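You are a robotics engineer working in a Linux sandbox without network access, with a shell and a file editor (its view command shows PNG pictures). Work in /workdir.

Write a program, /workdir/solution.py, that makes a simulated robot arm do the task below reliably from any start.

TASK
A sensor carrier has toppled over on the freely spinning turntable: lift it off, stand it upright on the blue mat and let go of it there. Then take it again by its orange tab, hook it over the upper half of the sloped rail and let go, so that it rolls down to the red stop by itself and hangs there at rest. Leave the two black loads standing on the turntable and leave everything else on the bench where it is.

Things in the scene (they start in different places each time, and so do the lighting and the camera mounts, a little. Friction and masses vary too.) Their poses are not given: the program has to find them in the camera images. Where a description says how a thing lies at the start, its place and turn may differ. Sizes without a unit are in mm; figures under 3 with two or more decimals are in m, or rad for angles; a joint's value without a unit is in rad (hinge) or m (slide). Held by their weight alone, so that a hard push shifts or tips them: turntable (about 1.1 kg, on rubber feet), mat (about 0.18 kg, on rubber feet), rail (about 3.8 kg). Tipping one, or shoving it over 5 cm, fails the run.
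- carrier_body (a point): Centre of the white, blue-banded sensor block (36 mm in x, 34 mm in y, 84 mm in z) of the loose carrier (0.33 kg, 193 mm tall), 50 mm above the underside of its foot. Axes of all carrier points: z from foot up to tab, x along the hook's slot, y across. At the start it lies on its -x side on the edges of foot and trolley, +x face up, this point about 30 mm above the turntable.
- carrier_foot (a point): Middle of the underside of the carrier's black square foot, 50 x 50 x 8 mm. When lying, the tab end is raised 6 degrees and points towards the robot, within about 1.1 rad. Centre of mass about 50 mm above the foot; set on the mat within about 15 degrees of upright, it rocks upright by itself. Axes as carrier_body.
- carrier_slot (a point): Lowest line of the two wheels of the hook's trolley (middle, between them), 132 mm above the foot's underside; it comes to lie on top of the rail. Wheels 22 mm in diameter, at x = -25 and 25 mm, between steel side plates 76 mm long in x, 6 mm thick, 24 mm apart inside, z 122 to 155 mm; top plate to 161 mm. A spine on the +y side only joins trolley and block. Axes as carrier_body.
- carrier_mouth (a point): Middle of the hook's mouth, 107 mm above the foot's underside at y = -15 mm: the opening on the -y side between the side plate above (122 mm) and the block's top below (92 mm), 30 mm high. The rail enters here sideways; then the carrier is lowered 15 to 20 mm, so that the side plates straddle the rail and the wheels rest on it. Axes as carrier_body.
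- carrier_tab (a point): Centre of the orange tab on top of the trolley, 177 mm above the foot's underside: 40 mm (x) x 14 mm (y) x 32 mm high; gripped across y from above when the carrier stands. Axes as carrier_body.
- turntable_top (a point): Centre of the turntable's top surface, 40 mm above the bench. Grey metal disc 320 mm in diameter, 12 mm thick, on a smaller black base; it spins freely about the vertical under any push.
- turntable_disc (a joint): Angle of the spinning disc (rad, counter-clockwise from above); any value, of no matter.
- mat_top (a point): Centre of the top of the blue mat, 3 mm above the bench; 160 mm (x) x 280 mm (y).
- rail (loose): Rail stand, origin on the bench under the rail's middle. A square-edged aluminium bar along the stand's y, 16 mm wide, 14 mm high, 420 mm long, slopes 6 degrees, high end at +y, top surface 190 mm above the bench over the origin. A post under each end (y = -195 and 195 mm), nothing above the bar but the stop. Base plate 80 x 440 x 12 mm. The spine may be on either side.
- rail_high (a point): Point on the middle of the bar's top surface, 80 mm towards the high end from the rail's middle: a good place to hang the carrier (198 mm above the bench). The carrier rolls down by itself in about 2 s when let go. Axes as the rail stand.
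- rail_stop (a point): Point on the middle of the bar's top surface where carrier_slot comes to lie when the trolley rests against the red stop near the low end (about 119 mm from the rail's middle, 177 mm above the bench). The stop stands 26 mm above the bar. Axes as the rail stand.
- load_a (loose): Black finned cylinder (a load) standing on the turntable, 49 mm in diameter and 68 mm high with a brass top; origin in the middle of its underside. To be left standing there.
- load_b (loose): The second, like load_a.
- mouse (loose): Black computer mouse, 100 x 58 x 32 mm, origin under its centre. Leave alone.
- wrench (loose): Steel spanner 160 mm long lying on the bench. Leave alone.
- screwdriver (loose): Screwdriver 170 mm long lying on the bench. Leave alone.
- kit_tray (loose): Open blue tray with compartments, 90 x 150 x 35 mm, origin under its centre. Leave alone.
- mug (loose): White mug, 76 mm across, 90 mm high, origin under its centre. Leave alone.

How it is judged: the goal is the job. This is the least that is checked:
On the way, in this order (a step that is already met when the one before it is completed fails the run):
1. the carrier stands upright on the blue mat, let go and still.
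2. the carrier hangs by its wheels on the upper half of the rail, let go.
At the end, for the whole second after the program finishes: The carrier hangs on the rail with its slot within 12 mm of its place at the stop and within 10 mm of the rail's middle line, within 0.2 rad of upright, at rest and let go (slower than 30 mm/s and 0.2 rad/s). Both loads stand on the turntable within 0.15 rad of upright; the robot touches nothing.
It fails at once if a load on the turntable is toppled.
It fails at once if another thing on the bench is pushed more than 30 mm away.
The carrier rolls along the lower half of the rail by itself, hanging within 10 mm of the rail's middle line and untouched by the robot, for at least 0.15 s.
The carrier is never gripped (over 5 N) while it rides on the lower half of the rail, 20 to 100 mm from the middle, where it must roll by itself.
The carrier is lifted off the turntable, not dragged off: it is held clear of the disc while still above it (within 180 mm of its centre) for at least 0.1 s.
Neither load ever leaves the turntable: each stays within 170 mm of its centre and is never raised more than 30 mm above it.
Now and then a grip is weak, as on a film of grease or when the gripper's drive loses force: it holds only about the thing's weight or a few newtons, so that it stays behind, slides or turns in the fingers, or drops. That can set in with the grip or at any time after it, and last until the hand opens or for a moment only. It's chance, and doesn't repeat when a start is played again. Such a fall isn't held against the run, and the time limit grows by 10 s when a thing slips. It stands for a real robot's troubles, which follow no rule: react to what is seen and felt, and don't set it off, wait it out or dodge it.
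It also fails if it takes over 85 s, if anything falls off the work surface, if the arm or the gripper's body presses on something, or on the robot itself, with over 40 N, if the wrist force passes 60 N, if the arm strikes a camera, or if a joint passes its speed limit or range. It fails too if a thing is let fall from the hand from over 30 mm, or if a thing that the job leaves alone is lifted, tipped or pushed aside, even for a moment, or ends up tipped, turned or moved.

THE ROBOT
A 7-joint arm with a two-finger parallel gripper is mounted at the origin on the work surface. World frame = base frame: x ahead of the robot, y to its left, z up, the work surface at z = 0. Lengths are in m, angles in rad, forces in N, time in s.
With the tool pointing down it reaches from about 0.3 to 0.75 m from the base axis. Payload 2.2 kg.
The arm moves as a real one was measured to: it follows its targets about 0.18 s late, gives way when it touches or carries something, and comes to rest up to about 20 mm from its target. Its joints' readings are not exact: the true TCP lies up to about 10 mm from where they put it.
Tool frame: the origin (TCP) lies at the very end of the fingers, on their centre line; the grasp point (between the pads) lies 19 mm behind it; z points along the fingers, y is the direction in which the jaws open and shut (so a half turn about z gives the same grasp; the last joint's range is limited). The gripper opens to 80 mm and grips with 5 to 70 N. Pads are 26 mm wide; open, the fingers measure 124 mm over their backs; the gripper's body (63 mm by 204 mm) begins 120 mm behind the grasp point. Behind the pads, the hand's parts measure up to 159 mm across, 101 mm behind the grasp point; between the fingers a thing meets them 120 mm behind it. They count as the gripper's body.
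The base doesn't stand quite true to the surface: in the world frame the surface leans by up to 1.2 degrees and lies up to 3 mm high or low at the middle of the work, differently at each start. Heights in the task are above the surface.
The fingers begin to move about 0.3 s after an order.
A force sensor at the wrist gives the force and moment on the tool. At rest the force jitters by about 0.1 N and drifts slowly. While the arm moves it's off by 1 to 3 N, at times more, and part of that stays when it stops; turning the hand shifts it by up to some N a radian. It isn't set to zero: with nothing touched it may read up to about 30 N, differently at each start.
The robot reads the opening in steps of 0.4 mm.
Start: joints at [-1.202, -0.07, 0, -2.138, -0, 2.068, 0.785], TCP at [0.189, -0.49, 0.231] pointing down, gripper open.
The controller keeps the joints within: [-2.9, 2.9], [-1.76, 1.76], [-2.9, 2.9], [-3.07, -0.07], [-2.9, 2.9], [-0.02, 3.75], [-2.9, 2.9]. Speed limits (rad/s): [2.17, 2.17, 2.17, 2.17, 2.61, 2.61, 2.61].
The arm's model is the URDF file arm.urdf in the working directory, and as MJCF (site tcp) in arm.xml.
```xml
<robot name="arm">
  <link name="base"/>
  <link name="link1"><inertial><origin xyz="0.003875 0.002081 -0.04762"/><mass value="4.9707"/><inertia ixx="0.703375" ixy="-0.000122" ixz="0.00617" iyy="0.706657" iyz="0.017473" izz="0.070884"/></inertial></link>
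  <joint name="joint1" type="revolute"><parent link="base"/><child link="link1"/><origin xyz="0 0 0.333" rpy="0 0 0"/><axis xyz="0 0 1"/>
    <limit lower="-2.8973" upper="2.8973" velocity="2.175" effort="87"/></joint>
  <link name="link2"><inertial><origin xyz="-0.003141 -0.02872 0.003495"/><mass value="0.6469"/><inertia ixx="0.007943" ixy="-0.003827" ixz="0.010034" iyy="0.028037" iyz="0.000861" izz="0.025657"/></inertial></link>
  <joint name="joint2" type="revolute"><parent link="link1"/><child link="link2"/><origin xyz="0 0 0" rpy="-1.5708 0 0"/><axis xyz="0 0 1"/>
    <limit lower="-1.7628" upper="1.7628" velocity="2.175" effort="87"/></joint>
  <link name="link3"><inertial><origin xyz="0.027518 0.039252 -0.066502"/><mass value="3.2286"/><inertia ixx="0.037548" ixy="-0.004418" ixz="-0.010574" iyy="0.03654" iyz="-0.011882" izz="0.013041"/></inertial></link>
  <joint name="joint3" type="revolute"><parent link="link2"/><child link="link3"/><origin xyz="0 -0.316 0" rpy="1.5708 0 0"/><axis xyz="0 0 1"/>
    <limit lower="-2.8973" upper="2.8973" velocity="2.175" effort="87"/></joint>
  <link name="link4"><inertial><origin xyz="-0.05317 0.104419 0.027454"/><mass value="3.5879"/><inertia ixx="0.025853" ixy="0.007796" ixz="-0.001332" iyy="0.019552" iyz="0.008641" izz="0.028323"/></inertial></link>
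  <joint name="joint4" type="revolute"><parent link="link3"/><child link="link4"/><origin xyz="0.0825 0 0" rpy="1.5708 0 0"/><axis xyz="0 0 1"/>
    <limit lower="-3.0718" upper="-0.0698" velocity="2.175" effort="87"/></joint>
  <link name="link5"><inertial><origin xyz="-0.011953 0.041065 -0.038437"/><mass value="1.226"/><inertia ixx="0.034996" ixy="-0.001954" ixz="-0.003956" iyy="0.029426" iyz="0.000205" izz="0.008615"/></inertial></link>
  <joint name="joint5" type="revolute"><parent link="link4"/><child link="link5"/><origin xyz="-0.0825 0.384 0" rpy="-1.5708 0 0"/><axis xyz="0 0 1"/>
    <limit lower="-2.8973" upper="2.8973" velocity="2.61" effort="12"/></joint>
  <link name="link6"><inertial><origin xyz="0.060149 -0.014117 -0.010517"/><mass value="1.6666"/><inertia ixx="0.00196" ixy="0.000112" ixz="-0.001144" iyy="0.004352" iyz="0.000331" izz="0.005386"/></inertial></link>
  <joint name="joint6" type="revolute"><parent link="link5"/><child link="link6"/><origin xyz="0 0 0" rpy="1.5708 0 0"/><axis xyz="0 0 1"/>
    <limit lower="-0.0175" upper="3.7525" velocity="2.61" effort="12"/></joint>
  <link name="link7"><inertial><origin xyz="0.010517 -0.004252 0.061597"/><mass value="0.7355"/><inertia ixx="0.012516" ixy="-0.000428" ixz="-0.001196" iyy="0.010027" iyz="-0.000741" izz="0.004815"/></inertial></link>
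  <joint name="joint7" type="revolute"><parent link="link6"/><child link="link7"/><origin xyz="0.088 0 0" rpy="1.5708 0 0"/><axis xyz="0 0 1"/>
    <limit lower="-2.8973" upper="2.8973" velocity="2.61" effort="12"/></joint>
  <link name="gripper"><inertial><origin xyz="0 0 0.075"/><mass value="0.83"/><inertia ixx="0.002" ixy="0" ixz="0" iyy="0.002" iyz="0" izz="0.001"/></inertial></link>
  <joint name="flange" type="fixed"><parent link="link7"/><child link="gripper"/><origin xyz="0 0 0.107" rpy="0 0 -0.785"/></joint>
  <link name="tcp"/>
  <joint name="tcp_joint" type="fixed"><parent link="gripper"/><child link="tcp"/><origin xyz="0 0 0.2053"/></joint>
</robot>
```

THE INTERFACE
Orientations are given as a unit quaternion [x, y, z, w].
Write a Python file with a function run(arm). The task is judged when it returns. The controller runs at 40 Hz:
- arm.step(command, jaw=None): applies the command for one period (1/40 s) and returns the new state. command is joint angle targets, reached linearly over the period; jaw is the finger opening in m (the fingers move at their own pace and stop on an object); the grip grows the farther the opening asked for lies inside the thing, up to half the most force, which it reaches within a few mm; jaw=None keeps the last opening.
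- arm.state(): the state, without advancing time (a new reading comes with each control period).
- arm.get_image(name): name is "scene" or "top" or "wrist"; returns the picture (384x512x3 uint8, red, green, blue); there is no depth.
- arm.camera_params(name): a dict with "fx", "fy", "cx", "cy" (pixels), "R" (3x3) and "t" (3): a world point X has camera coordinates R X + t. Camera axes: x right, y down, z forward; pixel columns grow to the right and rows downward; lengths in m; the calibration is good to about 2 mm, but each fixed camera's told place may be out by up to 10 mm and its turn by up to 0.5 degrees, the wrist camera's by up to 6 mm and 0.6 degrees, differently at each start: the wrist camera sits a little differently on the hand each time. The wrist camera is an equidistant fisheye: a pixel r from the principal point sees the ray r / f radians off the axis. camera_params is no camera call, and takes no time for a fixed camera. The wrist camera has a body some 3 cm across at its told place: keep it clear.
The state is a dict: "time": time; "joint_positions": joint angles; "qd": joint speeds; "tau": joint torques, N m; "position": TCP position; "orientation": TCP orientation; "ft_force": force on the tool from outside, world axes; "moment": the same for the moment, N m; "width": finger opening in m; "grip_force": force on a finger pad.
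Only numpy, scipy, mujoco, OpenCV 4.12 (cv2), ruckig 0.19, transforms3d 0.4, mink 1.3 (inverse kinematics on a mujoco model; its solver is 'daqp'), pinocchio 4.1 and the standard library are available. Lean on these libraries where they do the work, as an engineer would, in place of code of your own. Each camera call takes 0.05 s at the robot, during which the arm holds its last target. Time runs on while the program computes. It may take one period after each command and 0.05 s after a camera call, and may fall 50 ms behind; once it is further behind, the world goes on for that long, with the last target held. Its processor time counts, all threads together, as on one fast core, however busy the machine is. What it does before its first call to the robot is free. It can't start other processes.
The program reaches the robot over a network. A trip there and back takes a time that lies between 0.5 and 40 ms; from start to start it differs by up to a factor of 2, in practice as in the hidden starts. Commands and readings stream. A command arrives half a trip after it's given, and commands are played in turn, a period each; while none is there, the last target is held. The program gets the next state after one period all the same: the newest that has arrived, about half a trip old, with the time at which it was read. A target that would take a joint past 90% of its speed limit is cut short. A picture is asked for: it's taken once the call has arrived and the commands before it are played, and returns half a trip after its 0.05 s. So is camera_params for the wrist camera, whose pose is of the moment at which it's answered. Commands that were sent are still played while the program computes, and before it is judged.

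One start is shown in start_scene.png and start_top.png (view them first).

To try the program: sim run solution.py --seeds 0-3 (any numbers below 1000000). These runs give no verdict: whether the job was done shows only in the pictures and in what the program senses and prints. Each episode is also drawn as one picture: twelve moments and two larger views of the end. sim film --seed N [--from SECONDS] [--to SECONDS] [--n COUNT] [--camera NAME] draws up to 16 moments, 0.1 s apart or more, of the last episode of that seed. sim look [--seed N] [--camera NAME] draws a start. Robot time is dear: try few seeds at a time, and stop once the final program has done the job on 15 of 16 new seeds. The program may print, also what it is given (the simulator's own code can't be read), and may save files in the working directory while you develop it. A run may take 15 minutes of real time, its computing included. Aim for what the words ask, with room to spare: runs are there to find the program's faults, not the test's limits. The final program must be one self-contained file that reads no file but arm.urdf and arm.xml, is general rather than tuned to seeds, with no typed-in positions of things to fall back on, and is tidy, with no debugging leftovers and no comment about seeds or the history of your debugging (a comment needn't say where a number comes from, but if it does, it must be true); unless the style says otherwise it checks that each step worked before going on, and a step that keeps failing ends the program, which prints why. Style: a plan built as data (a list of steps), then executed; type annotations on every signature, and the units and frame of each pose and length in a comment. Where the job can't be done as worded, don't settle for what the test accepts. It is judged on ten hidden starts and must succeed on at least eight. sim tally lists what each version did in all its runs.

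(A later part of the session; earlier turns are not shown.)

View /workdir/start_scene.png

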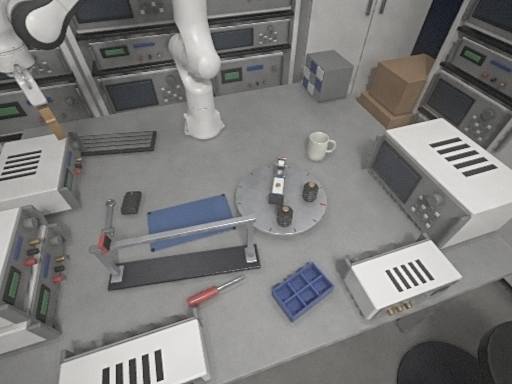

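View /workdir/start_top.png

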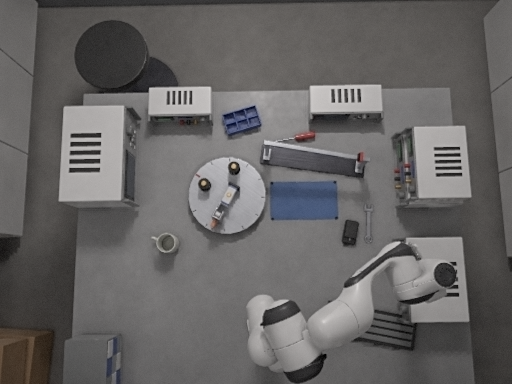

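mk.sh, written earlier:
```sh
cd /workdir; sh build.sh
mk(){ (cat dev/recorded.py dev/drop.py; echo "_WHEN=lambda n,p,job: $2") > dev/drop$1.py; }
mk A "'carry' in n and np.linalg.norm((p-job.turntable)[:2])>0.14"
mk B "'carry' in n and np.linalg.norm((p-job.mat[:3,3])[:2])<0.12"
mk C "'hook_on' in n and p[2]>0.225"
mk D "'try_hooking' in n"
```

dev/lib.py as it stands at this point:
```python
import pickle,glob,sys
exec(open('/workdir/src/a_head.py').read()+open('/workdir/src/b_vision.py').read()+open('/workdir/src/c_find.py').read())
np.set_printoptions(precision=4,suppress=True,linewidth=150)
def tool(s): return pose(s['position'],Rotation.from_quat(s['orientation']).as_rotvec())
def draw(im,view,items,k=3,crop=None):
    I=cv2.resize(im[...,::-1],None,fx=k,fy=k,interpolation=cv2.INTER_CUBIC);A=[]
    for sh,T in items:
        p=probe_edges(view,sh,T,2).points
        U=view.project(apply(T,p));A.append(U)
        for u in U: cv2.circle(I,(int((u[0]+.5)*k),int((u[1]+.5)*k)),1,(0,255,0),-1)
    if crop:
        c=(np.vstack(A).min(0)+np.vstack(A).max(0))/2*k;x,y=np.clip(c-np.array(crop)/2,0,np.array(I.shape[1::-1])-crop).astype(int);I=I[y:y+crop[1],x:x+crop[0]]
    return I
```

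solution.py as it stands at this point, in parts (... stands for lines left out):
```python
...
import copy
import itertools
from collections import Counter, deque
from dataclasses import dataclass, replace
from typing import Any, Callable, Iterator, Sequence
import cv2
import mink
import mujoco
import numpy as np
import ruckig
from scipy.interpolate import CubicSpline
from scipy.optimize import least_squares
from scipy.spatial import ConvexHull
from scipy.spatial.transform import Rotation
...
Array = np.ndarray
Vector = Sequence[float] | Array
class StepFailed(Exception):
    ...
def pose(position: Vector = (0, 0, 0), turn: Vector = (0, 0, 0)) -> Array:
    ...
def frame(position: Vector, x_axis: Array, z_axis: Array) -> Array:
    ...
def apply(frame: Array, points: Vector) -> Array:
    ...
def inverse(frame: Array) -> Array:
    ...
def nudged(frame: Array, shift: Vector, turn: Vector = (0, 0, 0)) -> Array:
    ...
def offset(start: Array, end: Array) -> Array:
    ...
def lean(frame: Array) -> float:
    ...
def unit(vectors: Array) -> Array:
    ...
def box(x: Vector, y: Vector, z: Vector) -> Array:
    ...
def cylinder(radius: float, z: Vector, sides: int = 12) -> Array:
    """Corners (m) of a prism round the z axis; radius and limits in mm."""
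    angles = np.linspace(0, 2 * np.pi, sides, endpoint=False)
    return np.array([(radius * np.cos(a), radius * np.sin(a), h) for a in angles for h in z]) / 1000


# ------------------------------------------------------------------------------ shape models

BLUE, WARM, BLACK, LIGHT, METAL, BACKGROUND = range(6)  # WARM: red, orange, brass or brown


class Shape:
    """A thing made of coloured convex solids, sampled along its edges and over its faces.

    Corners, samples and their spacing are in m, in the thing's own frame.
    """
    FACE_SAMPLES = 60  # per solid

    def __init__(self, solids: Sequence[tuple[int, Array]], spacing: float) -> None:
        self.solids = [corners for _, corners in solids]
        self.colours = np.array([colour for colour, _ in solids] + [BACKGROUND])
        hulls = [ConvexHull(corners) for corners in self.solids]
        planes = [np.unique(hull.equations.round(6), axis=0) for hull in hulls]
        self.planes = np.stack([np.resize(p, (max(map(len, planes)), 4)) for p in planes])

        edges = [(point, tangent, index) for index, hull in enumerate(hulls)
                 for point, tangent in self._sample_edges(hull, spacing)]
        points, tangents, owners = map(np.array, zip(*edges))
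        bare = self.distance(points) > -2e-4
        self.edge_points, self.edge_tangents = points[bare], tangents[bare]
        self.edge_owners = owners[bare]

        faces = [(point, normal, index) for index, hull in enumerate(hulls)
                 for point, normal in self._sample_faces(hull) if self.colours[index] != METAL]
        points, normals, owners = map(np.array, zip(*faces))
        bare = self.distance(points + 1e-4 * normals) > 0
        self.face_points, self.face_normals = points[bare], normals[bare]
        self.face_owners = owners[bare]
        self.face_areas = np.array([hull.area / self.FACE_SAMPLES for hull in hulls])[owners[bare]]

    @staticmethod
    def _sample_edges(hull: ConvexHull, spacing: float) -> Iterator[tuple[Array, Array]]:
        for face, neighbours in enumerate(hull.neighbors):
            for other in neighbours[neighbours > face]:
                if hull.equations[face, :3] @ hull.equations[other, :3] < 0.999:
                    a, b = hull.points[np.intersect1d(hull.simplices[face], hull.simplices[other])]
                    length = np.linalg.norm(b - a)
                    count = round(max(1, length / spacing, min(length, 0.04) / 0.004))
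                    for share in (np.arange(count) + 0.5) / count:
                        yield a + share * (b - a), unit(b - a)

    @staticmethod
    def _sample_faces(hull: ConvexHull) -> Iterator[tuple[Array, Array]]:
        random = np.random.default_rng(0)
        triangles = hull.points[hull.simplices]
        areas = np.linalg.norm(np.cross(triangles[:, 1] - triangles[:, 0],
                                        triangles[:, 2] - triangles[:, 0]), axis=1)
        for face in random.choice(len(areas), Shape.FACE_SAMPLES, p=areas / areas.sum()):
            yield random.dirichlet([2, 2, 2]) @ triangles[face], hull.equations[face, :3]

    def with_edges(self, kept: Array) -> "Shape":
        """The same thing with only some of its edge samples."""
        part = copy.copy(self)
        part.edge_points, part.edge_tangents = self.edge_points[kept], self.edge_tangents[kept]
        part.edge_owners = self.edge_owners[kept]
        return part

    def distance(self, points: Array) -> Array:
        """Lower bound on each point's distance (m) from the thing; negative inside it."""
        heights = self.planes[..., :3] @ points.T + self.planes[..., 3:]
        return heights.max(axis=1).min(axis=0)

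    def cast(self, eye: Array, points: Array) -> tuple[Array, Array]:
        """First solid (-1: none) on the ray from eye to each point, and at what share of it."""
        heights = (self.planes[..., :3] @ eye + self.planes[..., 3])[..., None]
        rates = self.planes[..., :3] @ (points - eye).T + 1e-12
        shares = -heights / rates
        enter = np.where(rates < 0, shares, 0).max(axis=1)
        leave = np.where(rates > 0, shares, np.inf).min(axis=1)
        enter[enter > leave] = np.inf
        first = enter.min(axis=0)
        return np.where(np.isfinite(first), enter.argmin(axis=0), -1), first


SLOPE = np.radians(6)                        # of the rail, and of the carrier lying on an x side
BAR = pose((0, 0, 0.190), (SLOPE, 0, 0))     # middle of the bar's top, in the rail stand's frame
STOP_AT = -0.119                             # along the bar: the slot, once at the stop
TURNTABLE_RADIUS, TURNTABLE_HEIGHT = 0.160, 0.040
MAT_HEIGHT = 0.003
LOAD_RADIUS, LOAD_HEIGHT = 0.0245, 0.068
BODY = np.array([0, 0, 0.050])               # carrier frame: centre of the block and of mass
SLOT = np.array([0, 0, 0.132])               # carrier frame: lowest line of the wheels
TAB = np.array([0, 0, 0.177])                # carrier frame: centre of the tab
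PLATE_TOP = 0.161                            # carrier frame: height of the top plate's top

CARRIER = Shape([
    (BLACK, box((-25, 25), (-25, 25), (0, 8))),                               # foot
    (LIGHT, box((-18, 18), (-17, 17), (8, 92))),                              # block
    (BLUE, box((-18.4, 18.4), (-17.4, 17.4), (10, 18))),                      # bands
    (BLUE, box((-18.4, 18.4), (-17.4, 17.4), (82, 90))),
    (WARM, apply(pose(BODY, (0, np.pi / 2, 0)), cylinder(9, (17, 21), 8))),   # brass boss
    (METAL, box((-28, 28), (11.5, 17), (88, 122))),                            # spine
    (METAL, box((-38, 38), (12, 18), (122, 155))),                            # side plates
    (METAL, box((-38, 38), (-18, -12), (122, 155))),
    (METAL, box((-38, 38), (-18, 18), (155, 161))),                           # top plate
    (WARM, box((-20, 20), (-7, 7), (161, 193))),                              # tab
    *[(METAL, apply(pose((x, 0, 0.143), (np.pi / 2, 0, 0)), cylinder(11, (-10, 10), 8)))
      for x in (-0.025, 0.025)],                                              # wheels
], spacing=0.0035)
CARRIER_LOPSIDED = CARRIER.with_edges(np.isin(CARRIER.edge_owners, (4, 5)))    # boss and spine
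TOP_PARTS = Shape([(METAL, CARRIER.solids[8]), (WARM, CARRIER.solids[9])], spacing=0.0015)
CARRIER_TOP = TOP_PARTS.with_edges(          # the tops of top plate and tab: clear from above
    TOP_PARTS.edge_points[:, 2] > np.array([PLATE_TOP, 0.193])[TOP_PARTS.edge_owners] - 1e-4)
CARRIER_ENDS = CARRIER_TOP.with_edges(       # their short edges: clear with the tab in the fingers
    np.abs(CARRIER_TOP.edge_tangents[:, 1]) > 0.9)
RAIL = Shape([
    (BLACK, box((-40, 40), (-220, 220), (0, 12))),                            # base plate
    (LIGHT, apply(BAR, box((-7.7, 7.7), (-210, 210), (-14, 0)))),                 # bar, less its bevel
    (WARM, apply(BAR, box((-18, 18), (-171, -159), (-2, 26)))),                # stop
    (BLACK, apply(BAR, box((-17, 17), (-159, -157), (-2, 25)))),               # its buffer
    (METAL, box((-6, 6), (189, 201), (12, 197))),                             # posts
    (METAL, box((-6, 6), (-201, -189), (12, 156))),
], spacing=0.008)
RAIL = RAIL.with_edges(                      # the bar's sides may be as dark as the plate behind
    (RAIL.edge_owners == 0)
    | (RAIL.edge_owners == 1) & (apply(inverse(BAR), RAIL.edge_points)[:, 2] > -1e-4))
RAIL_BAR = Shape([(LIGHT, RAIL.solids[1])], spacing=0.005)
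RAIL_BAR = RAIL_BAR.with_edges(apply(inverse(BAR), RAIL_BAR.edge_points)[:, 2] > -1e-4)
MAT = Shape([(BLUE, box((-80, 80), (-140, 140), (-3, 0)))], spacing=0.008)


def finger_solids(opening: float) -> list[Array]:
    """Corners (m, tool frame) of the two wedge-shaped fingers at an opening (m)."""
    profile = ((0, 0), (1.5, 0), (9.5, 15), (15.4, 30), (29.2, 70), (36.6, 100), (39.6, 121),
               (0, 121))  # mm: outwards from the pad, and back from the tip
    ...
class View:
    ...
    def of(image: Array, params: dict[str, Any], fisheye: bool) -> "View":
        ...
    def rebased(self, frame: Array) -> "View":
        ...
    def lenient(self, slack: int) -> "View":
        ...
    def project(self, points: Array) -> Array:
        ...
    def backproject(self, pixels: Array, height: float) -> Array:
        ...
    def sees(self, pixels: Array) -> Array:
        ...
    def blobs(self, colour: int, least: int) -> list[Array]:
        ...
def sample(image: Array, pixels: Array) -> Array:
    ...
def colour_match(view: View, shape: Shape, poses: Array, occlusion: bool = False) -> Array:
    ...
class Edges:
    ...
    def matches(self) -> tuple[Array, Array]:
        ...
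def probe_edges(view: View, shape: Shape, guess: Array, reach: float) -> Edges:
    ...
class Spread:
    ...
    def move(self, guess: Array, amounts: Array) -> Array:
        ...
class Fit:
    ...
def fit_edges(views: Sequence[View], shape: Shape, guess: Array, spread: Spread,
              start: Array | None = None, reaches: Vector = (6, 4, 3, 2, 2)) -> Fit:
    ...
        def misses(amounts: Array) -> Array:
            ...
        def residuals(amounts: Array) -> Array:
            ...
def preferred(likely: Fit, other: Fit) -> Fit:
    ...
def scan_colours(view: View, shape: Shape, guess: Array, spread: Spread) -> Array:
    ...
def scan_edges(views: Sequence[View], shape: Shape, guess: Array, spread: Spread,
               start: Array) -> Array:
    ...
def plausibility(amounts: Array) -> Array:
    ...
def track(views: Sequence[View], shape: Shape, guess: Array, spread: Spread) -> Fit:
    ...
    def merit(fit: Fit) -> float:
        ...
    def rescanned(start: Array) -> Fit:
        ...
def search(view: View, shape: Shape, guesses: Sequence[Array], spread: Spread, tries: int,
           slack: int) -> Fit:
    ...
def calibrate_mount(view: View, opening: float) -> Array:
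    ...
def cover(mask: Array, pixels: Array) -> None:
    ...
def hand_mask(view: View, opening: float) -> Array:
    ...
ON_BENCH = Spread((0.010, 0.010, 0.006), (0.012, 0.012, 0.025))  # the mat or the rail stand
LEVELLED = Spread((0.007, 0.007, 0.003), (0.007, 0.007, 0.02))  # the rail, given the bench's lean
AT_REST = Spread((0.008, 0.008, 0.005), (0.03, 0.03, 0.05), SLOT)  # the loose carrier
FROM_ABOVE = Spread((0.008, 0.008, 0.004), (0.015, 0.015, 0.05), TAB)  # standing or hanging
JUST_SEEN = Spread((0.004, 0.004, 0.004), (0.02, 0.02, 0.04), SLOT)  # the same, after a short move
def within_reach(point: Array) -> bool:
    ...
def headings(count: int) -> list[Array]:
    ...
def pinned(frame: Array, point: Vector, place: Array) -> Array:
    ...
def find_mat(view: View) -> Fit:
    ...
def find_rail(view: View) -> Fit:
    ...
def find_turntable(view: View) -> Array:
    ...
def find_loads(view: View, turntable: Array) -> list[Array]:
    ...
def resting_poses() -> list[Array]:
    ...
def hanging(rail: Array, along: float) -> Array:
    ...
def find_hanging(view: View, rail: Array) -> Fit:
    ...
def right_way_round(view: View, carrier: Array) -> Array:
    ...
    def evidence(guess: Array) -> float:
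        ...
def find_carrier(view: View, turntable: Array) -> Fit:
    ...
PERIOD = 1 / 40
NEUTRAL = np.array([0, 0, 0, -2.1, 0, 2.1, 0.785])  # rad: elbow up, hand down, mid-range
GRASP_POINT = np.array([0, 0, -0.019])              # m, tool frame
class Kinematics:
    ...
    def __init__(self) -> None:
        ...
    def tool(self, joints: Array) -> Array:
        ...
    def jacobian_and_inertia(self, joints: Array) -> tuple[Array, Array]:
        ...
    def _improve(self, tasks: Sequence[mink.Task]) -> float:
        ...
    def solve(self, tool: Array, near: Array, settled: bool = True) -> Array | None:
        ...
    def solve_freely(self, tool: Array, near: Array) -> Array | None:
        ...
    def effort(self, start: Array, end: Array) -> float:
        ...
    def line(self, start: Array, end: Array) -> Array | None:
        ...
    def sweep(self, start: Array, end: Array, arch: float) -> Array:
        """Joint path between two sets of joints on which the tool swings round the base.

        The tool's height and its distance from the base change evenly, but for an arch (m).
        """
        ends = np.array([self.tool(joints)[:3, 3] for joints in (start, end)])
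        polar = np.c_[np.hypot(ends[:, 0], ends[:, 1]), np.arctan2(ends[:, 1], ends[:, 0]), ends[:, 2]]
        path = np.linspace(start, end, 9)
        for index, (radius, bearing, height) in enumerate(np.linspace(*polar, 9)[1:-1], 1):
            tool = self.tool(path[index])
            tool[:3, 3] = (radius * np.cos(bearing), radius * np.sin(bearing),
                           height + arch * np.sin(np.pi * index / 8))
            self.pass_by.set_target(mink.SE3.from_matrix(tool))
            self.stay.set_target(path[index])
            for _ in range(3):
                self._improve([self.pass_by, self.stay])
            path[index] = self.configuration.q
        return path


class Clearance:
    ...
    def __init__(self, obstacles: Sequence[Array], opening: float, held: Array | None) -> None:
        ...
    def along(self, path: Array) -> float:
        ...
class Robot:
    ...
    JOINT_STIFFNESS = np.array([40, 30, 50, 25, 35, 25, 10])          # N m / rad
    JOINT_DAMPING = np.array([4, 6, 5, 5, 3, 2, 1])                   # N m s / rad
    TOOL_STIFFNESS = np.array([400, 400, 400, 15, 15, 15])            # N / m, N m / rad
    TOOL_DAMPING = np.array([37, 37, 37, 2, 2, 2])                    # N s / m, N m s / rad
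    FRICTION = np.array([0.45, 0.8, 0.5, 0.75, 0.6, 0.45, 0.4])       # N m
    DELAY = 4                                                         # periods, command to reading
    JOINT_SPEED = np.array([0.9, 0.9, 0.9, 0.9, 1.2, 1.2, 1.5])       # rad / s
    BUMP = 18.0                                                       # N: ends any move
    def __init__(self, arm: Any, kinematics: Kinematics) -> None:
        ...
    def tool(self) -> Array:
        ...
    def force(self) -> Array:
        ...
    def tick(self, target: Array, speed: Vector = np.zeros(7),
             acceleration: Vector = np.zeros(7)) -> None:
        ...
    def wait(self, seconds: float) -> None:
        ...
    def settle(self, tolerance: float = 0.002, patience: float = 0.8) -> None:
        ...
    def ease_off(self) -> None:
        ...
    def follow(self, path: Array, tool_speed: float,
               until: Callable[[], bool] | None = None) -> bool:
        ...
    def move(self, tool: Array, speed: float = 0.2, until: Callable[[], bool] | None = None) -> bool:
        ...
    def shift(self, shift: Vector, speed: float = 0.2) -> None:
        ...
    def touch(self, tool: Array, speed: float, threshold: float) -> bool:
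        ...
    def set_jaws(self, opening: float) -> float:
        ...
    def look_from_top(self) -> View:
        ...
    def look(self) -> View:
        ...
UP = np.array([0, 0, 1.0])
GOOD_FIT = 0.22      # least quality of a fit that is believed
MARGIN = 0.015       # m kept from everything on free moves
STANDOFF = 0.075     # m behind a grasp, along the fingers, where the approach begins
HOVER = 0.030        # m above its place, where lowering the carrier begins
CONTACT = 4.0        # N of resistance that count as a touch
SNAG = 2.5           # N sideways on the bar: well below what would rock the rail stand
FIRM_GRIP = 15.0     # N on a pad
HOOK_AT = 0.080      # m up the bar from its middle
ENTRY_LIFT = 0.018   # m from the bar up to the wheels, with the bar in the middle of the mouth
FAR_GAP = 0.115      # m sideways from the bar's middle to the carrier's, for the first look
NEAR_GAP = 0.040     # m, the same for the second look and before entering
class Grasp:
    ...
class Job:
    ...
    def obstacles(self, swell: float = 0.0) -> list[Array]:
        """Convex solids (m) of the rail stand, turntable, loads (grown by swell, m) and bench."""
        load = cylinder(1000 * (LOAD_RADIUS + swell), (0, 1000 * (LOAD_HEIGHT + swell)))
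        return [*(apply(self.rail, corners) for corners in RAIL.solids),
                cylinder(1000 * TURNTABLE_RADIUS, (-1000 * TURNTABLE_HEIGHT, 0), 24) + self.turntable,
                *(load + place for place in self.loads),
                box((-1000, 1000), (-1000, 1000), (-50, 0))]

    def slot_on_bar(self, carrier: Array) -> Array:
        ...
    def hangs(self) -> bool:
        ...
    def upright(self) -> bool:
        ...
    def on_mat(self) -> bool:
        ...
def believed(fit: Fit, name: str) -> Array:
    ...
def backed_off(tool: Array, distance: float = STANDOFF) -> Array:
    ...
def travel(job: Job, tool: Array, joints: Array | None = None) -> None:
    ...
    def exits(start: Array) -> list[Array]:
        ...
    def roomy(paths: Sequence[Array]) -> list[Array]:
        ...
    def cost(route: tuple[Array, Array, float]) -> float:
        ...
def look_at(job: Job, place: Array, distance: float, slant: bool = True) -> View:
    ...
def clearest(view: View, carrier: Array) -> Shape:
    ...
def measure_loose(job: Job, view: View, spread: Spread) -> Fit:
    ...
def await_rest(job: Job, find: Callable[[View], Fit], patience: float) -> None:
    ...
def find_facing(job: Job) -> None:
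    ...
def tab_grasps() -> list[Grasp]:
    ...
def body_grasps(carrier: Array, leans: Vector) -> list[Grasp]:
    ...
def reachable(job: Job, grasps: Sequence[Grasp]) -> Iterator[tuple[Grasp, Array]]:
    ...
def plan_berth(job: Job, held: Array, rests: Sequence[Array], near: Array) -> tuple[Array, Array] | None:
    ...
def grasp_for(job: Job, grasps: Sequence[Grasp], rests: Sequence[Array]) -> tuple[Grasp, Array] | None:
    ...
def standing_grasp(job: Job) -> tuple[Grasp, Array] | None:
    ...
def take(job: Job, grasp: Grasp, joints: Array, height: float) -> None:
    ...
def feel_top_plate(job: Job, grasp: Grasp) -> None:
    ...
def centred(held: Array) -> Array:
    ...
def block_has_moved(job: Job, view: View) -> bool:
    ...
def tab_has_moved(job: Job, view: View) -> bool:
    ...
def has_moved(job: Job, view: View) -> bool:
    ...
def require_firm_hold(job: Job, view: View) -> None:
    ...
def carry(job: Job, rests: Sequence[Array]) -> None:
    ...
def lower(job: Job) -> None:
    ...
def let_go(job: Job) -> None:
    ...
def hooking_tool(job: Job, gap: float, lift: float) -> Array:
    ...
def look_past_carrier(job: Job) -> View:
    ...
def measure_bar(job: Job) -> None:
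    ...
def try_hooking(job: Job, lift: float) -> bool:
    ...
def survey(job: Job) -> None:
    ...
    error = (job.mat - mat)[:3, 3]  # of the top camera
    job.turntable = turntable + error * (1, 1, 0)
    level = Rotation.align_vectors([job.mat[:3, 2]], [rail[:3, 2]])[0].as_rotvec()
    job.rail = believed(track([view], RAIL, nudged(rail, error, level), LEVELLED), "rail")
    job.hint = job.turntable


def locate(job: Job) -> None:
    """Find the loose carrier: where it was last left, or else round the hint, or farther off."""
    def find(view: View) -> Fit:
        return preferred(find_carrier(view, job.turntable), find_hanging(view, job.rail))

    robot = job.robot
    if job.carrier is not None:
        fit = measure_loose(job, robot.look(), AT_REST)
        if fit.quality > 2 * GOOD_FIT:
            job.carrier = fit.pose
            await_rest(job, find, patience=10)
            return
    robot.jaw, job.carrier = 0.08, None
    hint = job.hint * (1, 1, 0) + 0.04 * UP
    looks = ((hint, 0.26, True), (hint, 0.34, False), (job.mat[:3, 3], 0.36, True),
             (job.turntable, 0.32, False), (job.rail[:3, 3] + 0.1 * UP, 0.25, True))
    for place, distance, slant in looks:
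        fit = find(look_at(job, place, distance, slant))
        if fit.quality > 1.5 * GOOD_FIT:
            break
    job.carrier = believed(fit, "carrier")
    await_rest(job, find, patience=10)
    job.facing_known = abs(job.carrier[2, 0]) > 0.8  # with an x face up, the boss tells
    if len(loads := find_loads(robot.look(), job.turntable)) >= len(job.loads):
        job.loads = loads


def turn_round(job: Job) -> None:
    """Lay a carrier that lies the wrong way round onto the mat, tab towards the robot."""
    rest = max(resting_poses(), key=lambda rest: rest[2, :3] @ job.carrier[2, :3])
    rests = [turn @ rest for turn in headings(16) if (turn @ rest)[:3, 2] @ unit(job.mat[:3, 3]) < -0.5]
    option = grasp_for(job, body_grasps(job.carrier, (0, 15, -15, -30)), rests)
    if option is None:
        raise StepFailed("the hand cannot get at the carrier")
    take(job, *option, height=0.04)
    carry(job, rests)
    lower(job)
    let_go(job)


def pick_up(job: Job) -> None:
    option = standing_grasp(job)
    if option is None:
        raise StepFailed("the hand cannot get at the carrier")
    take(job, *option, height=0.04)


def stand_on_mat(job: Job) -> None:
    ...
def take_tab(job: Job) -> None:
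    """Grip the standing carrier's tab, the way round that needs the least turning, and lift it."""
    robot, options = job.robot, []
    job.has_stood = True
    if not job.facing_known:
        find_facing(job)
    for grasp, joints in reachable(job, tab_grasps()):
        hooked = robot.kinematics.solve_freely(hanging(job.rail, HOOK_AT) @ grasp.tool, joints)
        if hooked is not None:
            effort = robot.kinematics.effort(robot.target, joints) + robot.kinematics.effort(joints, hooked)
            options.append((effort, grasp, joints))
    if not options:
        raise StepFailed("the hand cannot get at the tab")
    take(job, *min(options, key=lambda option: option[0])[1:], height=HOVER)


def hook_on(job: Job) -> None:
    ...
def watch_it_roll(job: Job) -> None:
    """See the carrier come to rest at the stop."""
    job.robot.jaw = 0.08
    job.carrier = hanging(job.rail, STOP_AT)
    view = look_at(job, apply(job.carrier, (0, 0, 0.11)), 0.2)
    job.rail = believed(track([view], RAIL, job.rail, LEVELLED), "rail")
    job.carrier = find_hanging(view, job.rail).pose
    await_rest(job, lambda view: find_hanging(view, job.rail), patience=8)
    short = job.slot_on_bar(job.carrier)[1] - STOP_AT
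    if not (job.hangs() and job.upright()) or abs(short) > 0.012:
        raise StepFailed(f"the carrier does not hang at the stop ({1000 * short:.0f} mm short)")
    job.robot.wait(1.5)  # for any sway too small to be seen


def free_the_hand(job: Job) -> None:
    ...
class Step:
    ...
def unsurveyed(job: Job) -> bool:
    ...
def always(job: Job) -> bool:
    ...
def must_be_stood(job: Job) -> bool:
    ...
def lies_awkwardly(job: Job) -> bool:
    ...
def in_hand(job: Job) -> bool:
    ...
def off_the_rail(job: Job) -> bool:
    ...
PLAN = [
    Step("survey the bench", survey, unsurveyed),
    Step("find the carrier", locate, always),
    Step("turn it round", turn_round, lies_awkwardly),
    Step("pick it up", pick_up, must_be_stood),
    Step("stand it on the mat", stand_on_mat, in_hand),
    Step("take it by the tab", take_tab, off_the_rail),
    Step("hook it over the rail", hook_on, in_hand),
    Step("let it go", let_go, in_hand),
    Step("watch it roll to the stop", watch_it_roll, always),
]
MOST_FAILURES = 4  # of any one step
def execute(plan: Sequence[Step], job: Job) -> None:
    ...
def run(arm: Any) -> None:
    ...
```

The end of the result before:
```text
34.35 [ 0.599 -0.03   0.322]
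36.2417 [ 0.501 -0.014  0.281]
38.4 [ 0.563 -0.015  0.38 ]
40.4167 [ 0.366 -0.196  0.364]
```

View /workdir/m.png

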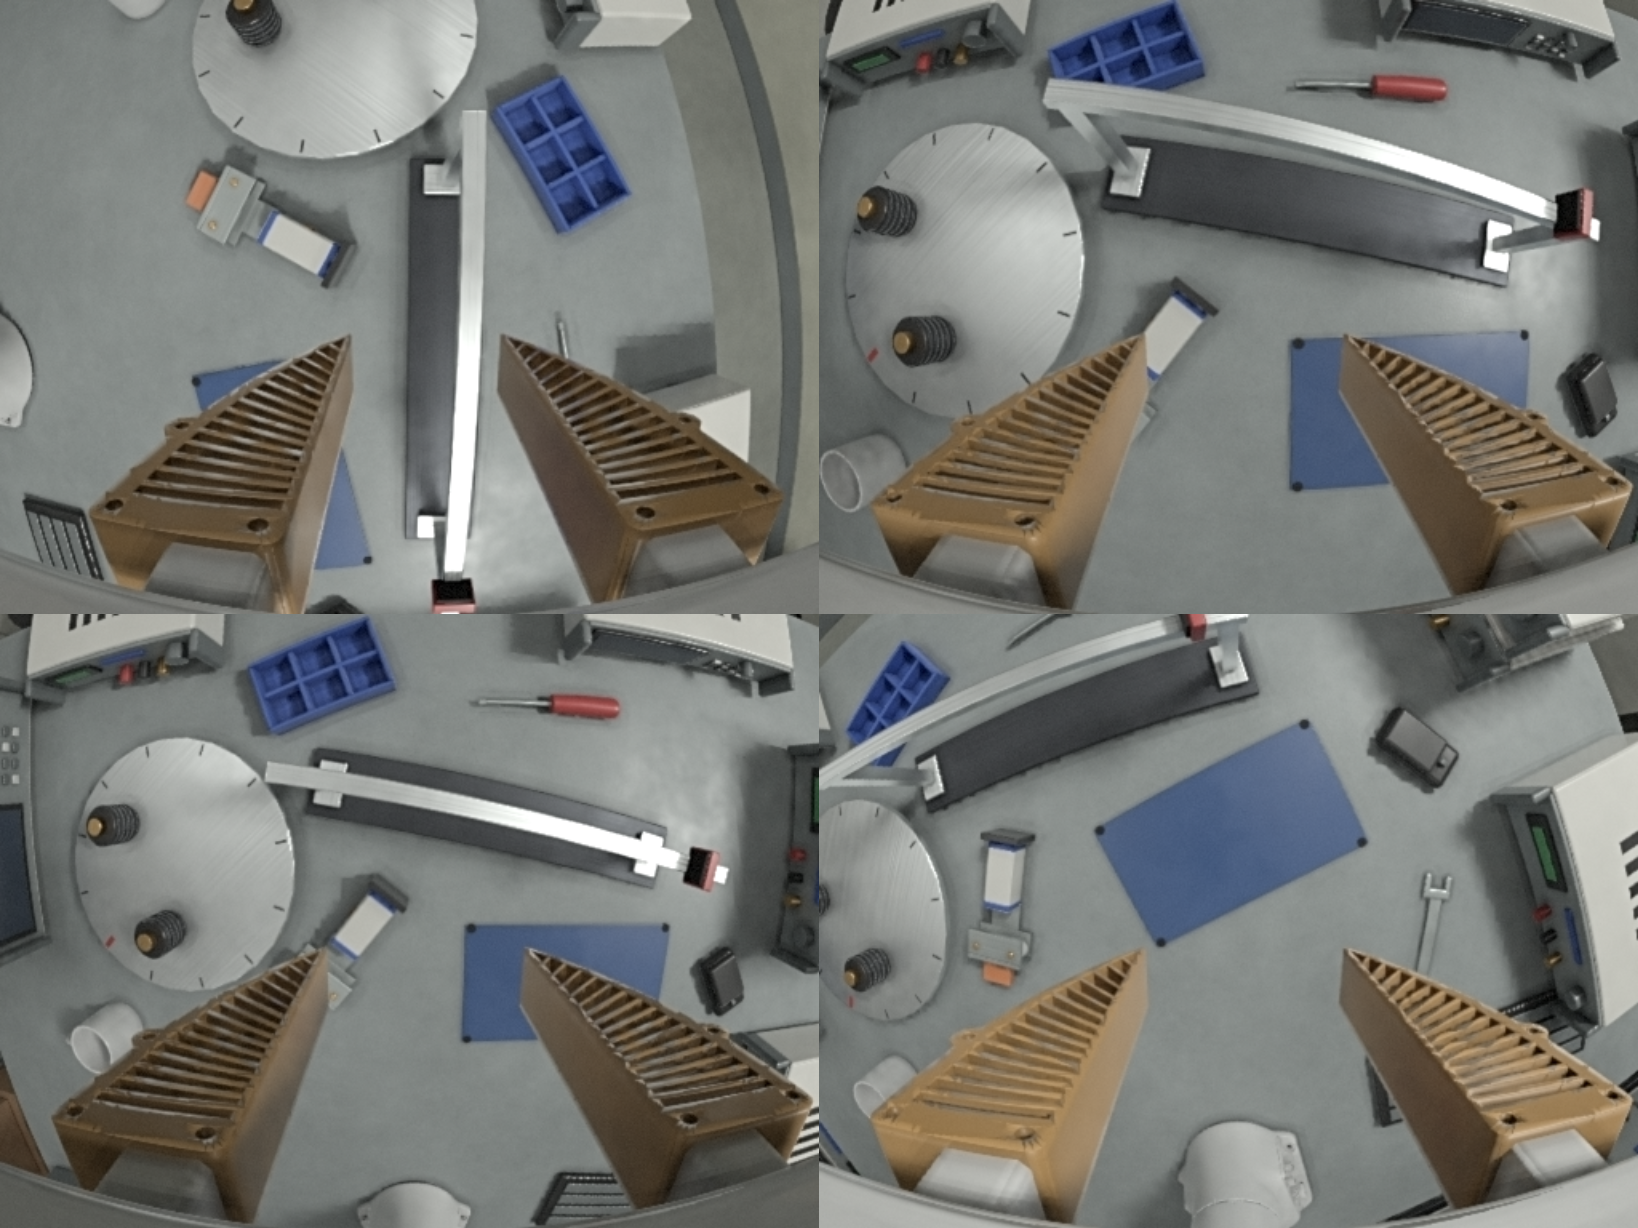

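```bash
cd /workdir && cat > dev/e1.py <<'E'
exec(open('dev/ed.py').read())
sub('src/a_head.py',
('MAT = Shape(', '''RAIL_STOP = Shape([(WARM, RAIL.solids[2])], spacing=0.0015)
RAIL_STOP = RAIL_STOP.with_edges(apply(inverse(BAR), RAIL_STOP.edge_points)[:, 2] > 0.0259)
MAT = Shape('''),
('''(METAL, box((-28, 28), (11.5, 17), (88, 122))),                            # spine''','''(METAL, box((-28, 28), (11.5, 17), (88, 122))),                           # spine'''),
('''(-14, 0)))),                 # bar''','''(-14, 0)))),             # bar'''),
('''(-2, 26)))),                # stop''','''(-2, 26)))),               # stop'''),
('''(-2, 25)))),               # its''','''(-2, 25)))),              # its'''),
('''RAIL_BAR = Shape([(LIGHT, RAIL.solids[1])], spacing=0.005)
''','''RAIL_BAR = Shape([(LIGHT, RAIL.solids[1])], spacing=0.005)  # bar and stop: their top edges only
'''),
('''# along the bar: the slot, once at the stop
TURNTABLE_RADIUS, TURNTABLE_HEIGHT = 0.160, 0.040
MAT_HEIGHT = 0.003
LOAD_RADIUS, LOAD_HEIGHT = 0.0245, 0.068
''','''# m up the bar from its middle: the slot at the stop
TURNTABLE_RADIUS = 0.160                     # m
TURNTABLE_HEIGHT, MAT_HEIGHT = 0.040, 0.003  # m above the bench
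LOAD_RADIUS, LOAD_HEIGHT = 0.0245, 0.068     # m
'''),
('# carrier frame: centre of the block','# m, carrier frame: centre of the block'),
('# carrier frame: lowest','# m, carrier frame: lowest'),
('# carrier frame: centre of the tab','# m, carrier frame: centre of the tab'),
('# carrier frame: height','# m, carrier frame: height'),
('# of the rail, and of the carrier lying on an x side','# rad: of the rail, and of the carrier on an x side'),
('# middle of the bar\'s top, in the rail stand\'s frame','# rail stand\'s frame: the middle of the bar\'s top'),
)
between('src/e_job.py','def locate(','def turn_round(','''def locate(job: Job) -> None:
    """Find the loose carrier: where it was last left, or else round the hint, or farther off."""
    def find(view: View) -> Fit:
        return preferred(find_carrier(view, job.turntable), find_hanging(view, job.rail))

    robot, views = job.robot, []
    if job.carrier is not None:
        view = robot.look()
        fit = measure_loose(job, view, AT_REST)
        if fit.quality > 2 * GOOD_FIT:
            job.carrier = fit.pose
            await_rest(job, find, patience=10)
            return
        if robot.tool[2, 3] > 0.2:  # m: high enough to overlook where it may have fallen
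            views.append(view)
    robot.jaw, job.carrier = 0.08, None
    hint = job.hint * (1, 1, 0) + 0.04 * UP
    looks = ((hint, 0.26, True), (0.75 * hint, 0.34, False), (job.mat[:3, 3], 0.36, True),
             (job.turntable, 0.32, False), (job.rail[:3, 3] + 0.1 * UP, 0.25, True))
    for view in itertools.chain(views, (look_at(job, *look) for look in looks)):
        fit = find(view)
        if fit.quality > 1.5 * GOOD_FIT:
            break
    job.carrier = believed(fit, "carrier")
    await_rest(job, find, patience=10)
    job.facing_known = abs(job.carrier[2, 0]) > 0.8  # with an x face up, the boss tells
    if len(loads := find_loads(robot.look(), job.turntable)) >= len(job.loads):
        job.loads = loads


''')
sub('src/e_job.py',
('''    job.rail = believed(track([view], RAIL, job.rail, LEVELLED), "rail")
    job.carrier = find''','''    spread = Spread((0.007, 0.012, 0.002), (0.001, 0.001, 0.002))
    job.rail = believed(track([view], RAIL_STOP, job.rail, spread), "stop")
    job.carrier = find'''))
E
python dev/e1.py; cat dev/ed.py; sh dev/mk.sh; grep -n "def locate" -A3 solution.py; grep -n "def turn_round" solution.py; awk 'length>100{print FILENAME":"FNR": "length}' src/*.py | wc -l;  awk 'length>100{print FILENAME":"FNR": "$0}' src/*.py
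```

```text
def sub(f,*pairs):
    s=open(f).read()
    for a,b in pairs:
        assert a in s,a
        s=s.replace(a,b)
    open(f,'w').write(s)
def between(f,a,b,new):
    s=open(f).read();i=s.index(a);j=s.index(b,i);open(f,'w').write(s[:i]+new+s[j:])
1399:def locate(job: Job) -> None:
1400-    """Find the loose carrier: where it was last left, or else round the hint, or farther off."""
1401-    def find(view: View) -> Fit:
1402-        return preferred(find_carrier(view, job.turntable), find_hanging(view, job.rail))
1429:def turn_round(job: Job) -> None:
22
src/b_vision.py:117:         crest = (response - 0.6 * peak[:, None]).clip(min=0) * (np.abs(steps - steps[best, None]) < 1.6)
src/b_vision.py:238:         hops = random.multivariate_normal(np.zeros(6), scatter, 480)  # longest where they show least
src/b_vision.py:275:         fits.append(fit_edges([view], shape, guess, spread, scan_colours(view, shape, guess, spread)))
src/b_vision.py:277:         scores[(apart[:, :3, :3].max(axis=(1, 2)) < 0.2) & (apart[:, :3, 3].max(axis=1) < 0.04)] -= 1
src/c_find.py:85:     guesses = [pinned(turn, stop, place) for place in places if within_reach(place) for turn in turns]
src/d_motion.py:58:         solutions = [self.solve(tool, np.r_[start[:6] + (-swing, 0, swing, 0, 0, 0), turn], not swing)
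src/d_motion.py:79:             joints = self.solve(nudged(origin, share * change[:3], share * change[3:]), path[-1], False)
src/d_motion.py:91:         polar = np.c_[np.hypot(ends[:, 0], ends[:, 1]), np.arctan2(ends[:, 1], ends[:, 0]), ends[:, 2]]
src/d_motion.py:172:         return pose(self.state["position"], Rotation.from_quat(self.state["orientation"]).as_rotvec())
src/d_motion.py:204:         """Hold the target until the tool is still and within tolerance (m), or patience (s) ends."""
src/d_motion.py:246:     def move(self, tool: Array, speed: float = 0.2, until: Callable[[], bool] | None = None) -> bool:
src/d_motion.py:269:             if abs(widths[-1] - opening) < 0.002 or (count * PERIOD > 0.6 and np.ptp(widths) < 5e-4):
src/e_job.py:45:                 cylinder(1000 * TURNTABLE_RADIUS, (-1000 * TURNTABLE_HEIGHT, 0), 24) + self.turntable,
src/e_job.py:121:                 np.cos(tilt) * outwards + np.sin(tilt) * UP, np.sin(tilt) * outwards - np.cos(tilt) * UP)
src/e_job.py:168:     tools = [tool for tool in tools if robot.kinematics.solve_freely(tool, robot.target) is not None]
src/e_job.py:223: def plan_berth(job: Job, held: Array, rests: Sequence[Array], near: Array) -> tuple[Array, Array] | None:
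src/e_job.py:246: def grasp_for(job: Job, grasps: Sequence[Grasp], rests: Sequence[Array]) -> tuple[Grasp, Array] | None:
src/e_job.py:280:         job.tab_seen = track([robot.look().rebased(robot.tool)], CARRIER_ENDS, job.held, spread).pose
src/e_job.py:320:     """Whether the tab has slid down since it was gripped (view: tool frame); it may sag a little."""
src/e_job.py:412:     return landed and bool(job.slot_on_bar(robot.tool @ job.held)[2] < 0.006)  # else on a side plate
src/e_job.py:469:     rests = [turn @ rest for turn in headings(16) if (turn @ rest)[:3, 2] @ unit(job.mat[:3, 3]) < -0.5]
src/e_job.py:506:             effort = robot.kinematics.effort(robot.target, joints) + robot.kinematics.effort(joints, hooked)
```

```bash
cd /workdir && cat > dev/e2.py <<'E'
exec(open('dev/ed.py').read())
sub('src/b_vision.py',
('''        crest = (response - 0.6 * peak[:, None]).clip(min=0) * (np.abs(steps - steps[best, None]) < 1.6)
''','''        crest = (response - 0.6 * peak[:, None]).clip(min=0)
        crest *= np.abs(steps - steps[best, None]) < 1.6
'''),
('480)  # longest where they show least','480)  # long where they show least'),
('''        fits.append(fit_edges([view], shape, guess, spread, scan_colours(view, shape, guess, spread)))
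        apart = np.abs(poses - guess)
        scores[(apart[:, :3, :3].max(axis=(1, 2)) < 0.2) & (apart[:, :3, 3].max(axis=1) < 0.04)] -= 1
''','''        start = scan_colours(view, shape, guess, spread)
        fits.append(fit_edges([view], shape, guess, spread, start))
        apart = np.abs(poses - guess)
        alike = (apart[:, :3, :3].max(axis=(1, 2)) < 0.2) & (apart[:, :3, 3].max(axis=1) < 0.04)
        scores[alike] -= 1
'''))
sub('src/c_find.py',
('''    guesses = [pinned(turn, stop, place) for place in places if within_reach(place) for turn in turns]
''','''    guesses = [pinned(turn, stop, place) for place in filter(within_reach, places) for turn in turns]
'''),
('''    guesses = [pinned(turn, stop, place) for place in filter(within_reach, places) for turn in turns]
''','''    guesses = [pinned(turn, stop, place)
               for place in places if within_reach(place) for turn in turns]
'''))
sub('src/d_motion.py',
('''        solutions = [self.solve(tool, np.r_[start[:6] + (-swing, 0, swing, 0, 0, 0), turn], not swing)
''','''        solutions = [self.solve(tool, np.r_[start[:6] + (-swing, 0, swing, 0, 0, 0), turn],
                                settled=not swing)
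'''),
('''            joints = self.solve(nudged(origin, share * change[:3], share * change[3:]), path[-1], False)
''','''            tool = nudged(origin, share * change[:3], share * change[3:])
            joints = self.solve(tool, path[-1], settled=False)
'''),
('''        ends = np.array([self.tool(joints)[:3, 3] for joints in (start, end)])
        polar = np.c_[np.hypot(ends[:, 0], ends[:, 1]), np.arctan2(ends[:, 1], ends[:, 0]), ends[:, 2]]
''','''        x, y, z = np.transpose([self.tool(joints)[:3, 3] for joints in (start, end)])
        polar = np.c_[np.hypot(x, y), np.arctan2(y, x), z]
'''),
('''        return pose(self.state["position"], Rotation.from_quat(self.state["orientation"]).as_rotvec())
''','''        turn = Rotation.from_quat(self.state["orientation"]).as_rotvec()
        return pose(self.state["position"], turn)
'''),
('"""Hold the target until the tool is still and within tolerance (m), or patience (s) ends."""','"""Wait, for up to patience (s), until the tool is still and within tolerance (m)."""'),
('''    def move(self, tool: Array, speed: float = 0.2, until: Callable[[], bool] | None = None) -> bool:
''','''    def move(self, tool: Array, speed: float = 0.2,
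             until: Callable[[], bool] | None = None) -> bool:
'''),
('''            if abs(widths[-1] - opening) < 0.002 or (count * PERIOD > 0.6 and np.ptp(widths) < 5e-4):
''','''            stalled = count * PERIOD > 0.6 and np.ptp(widths) < 5e-4
            if stalled or abs(widths[-1] - opening) < 0.002:
'''))
sub('src/e_job.py',
('''        return [*(apply(self.rail, corners) for corners in RAIL.solids),
                cylinder(1000 * TURNTABLE_RADIUS, (-1000 * TURNTABLE_HEIGHT, 0), 24) + self.turntable,
''','''        disc = cylinder(1000 * TURNTABLE_RADIUS, (-1000 * TURNTABLE_HEIGHT, 0), sides=24)
        return [*(apply(self.rail, corners) for corners in RAIL.solids),
                disc + self.turntable,
'''),
('''                np.cos(tilt) * outwards + np.sin(tilt) * UP, np.sin(tilt) * outwards - np.cos(tilt) * UP)
''','''                np.cos(tilt) * outwards + np.sin(tilt) * UP,
                np.sin(tilt) * outwards - np.cos(tilt) * UP)
'''),
('''    tools = [tool for tool in tools if robot.kinematics.solve_freely(tool, robot.target) is not None]
''','''    tools = [tool for tool in tools
             if robot.kinematics.solve_freely(tool, robot.target) is not None]
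'''),
('''rests: Sequence[Array], near: Array) -> tuple[Array, Array] | None:
''','''rests: Sequence[Array],
               near: Array) -> tuple[Array, Array] | None:
'''),
('''def grasp_for(job: Job, grasps: Sequence[Grasp], rests: Sequence[Array]) -> tuple''','''def grasp_for(job: Job, grasps: Sequence[Grasp],
              rests: Sequence[Array]) -> tuple'''),
('''        job.tab_seen = track([robot.look().rebased(robot.tool)], CARRIER_ENDS, job.held, spread).pose
''','''        view = robot.look().rebased(robot.tool)
        job.tab_seen = track([view], CARRIER_ENDS, job.held, spread).pose
'''),
('"""Whether the tab has slid down since it was gripped (view: tool frame); it may sag a little."""','"""Whether the tab has slid down since it was gripped (view: tool frame); it may sag a bit."""'),
('''    return landed and bool(job.slot_on_bar(robot.tool @ job.held)[2] < 0.006)  # else on a side plate
''','''    on_side_plate = job.slot_on_bar(robot.tool @ job.held)[2] > 0.006
    return landed and not on_side_plate
'''),
('''    rests = [turn @ rest for turn in headings(16) if (turn @ rest)[:3, 2] @ unit(job.mat[:3, 3]) < -0.5]
''','''    outwards = unit(job.mat[:3, 3])
    rests = [turn @ rest for turn in headings(16) if (turn @ rest)[:3, 2] @ outwards < -0.5]
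'''),
('''    robot, options = job.robot, []
    job.has_stood''','''    robot, kinematics, options = job.robot, job.robot.kinematics, []
    job.has_stood'''),
('''hooked = robot.kinematics.solve''','''hooked = kinematics.solve'''),
('''effort = robot.kinematics.effort(robot.target, joints) + robot.kinematics.effort(joints, hooked)''','''effort = kinematics.effort(robot.target, joints) + kinematics.effort(joints, hooked)'''),
('''def pick_up(job: Job) -> None:
''','''def pick_up(job: Job) -> None:
    """Grip the carrier so that it can be stood up, and lift it clear of what it lies on."""
'''),
)
E
python dev/e2.py; sh dev/mk.sh; awk 'length>100{print FILENAME":"FNR": "$0}' src/*.py; cat dev/drop.py
python - <<'E'
import ast,re
src=open('solution.py').read(); t=ast.parse(src)
for n in ast.walk(t):
    if isinstance(n,ast.FunctionDef):
        if n.returns is None or any(a.annotation is None and a.arg!='self' for a in n.args.args): print('unannotated',n.name)
        if len(re.findall(r'\b'+n.name+r'\b',src))<2: print('unused',n.name)
for n in t.body:
    if isinstance(n,ast.Assign):
        for m in ast.walk(n.targets[0]):
            if isinstance(m,ast.Name) and len(re.findall(r'\b'+m.id+r'\b',src))<2: print('unused',m.id)
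    if isinstance(n,(ast.Import,ast.ImportFrom)):
        for a in n.names:
            if len(re.findall(r'\b'+(a.asname or a.name)+r'\b',src))<2: print('unused',a.name)
E
```

```text

_LIMIT=84
_ostep=_Proxy.step
def _dstep(s,c,j=None):
    st=s.a.state(); p=st['position']; w=st['width']
    if not hasattr(s,'t0') and st['grip_force']>10:
        names=[];f=_sys._getframe()
        while f: names.append(f.f_code.co_name); job=f.f_locals.get('job') or (job if len(names)>1 else None); f=f.f_back
        if _WHEN(names,p,job): s.t0=st['time']; s.w=w; print('      DROP at',p)
    if hasattr(s,'t0') and st['time']<s.t0+0.45: j=s.w+0.012
    r=s.a.step(c,j)
    if r['time']>_LIMIT: raise RuntimeError('time')
    _REC['log'].append((np.array(c),j,r,_sys._getframe(1).f_locals['target'])); return r
_Proxy.step=_dstep
unused run
```

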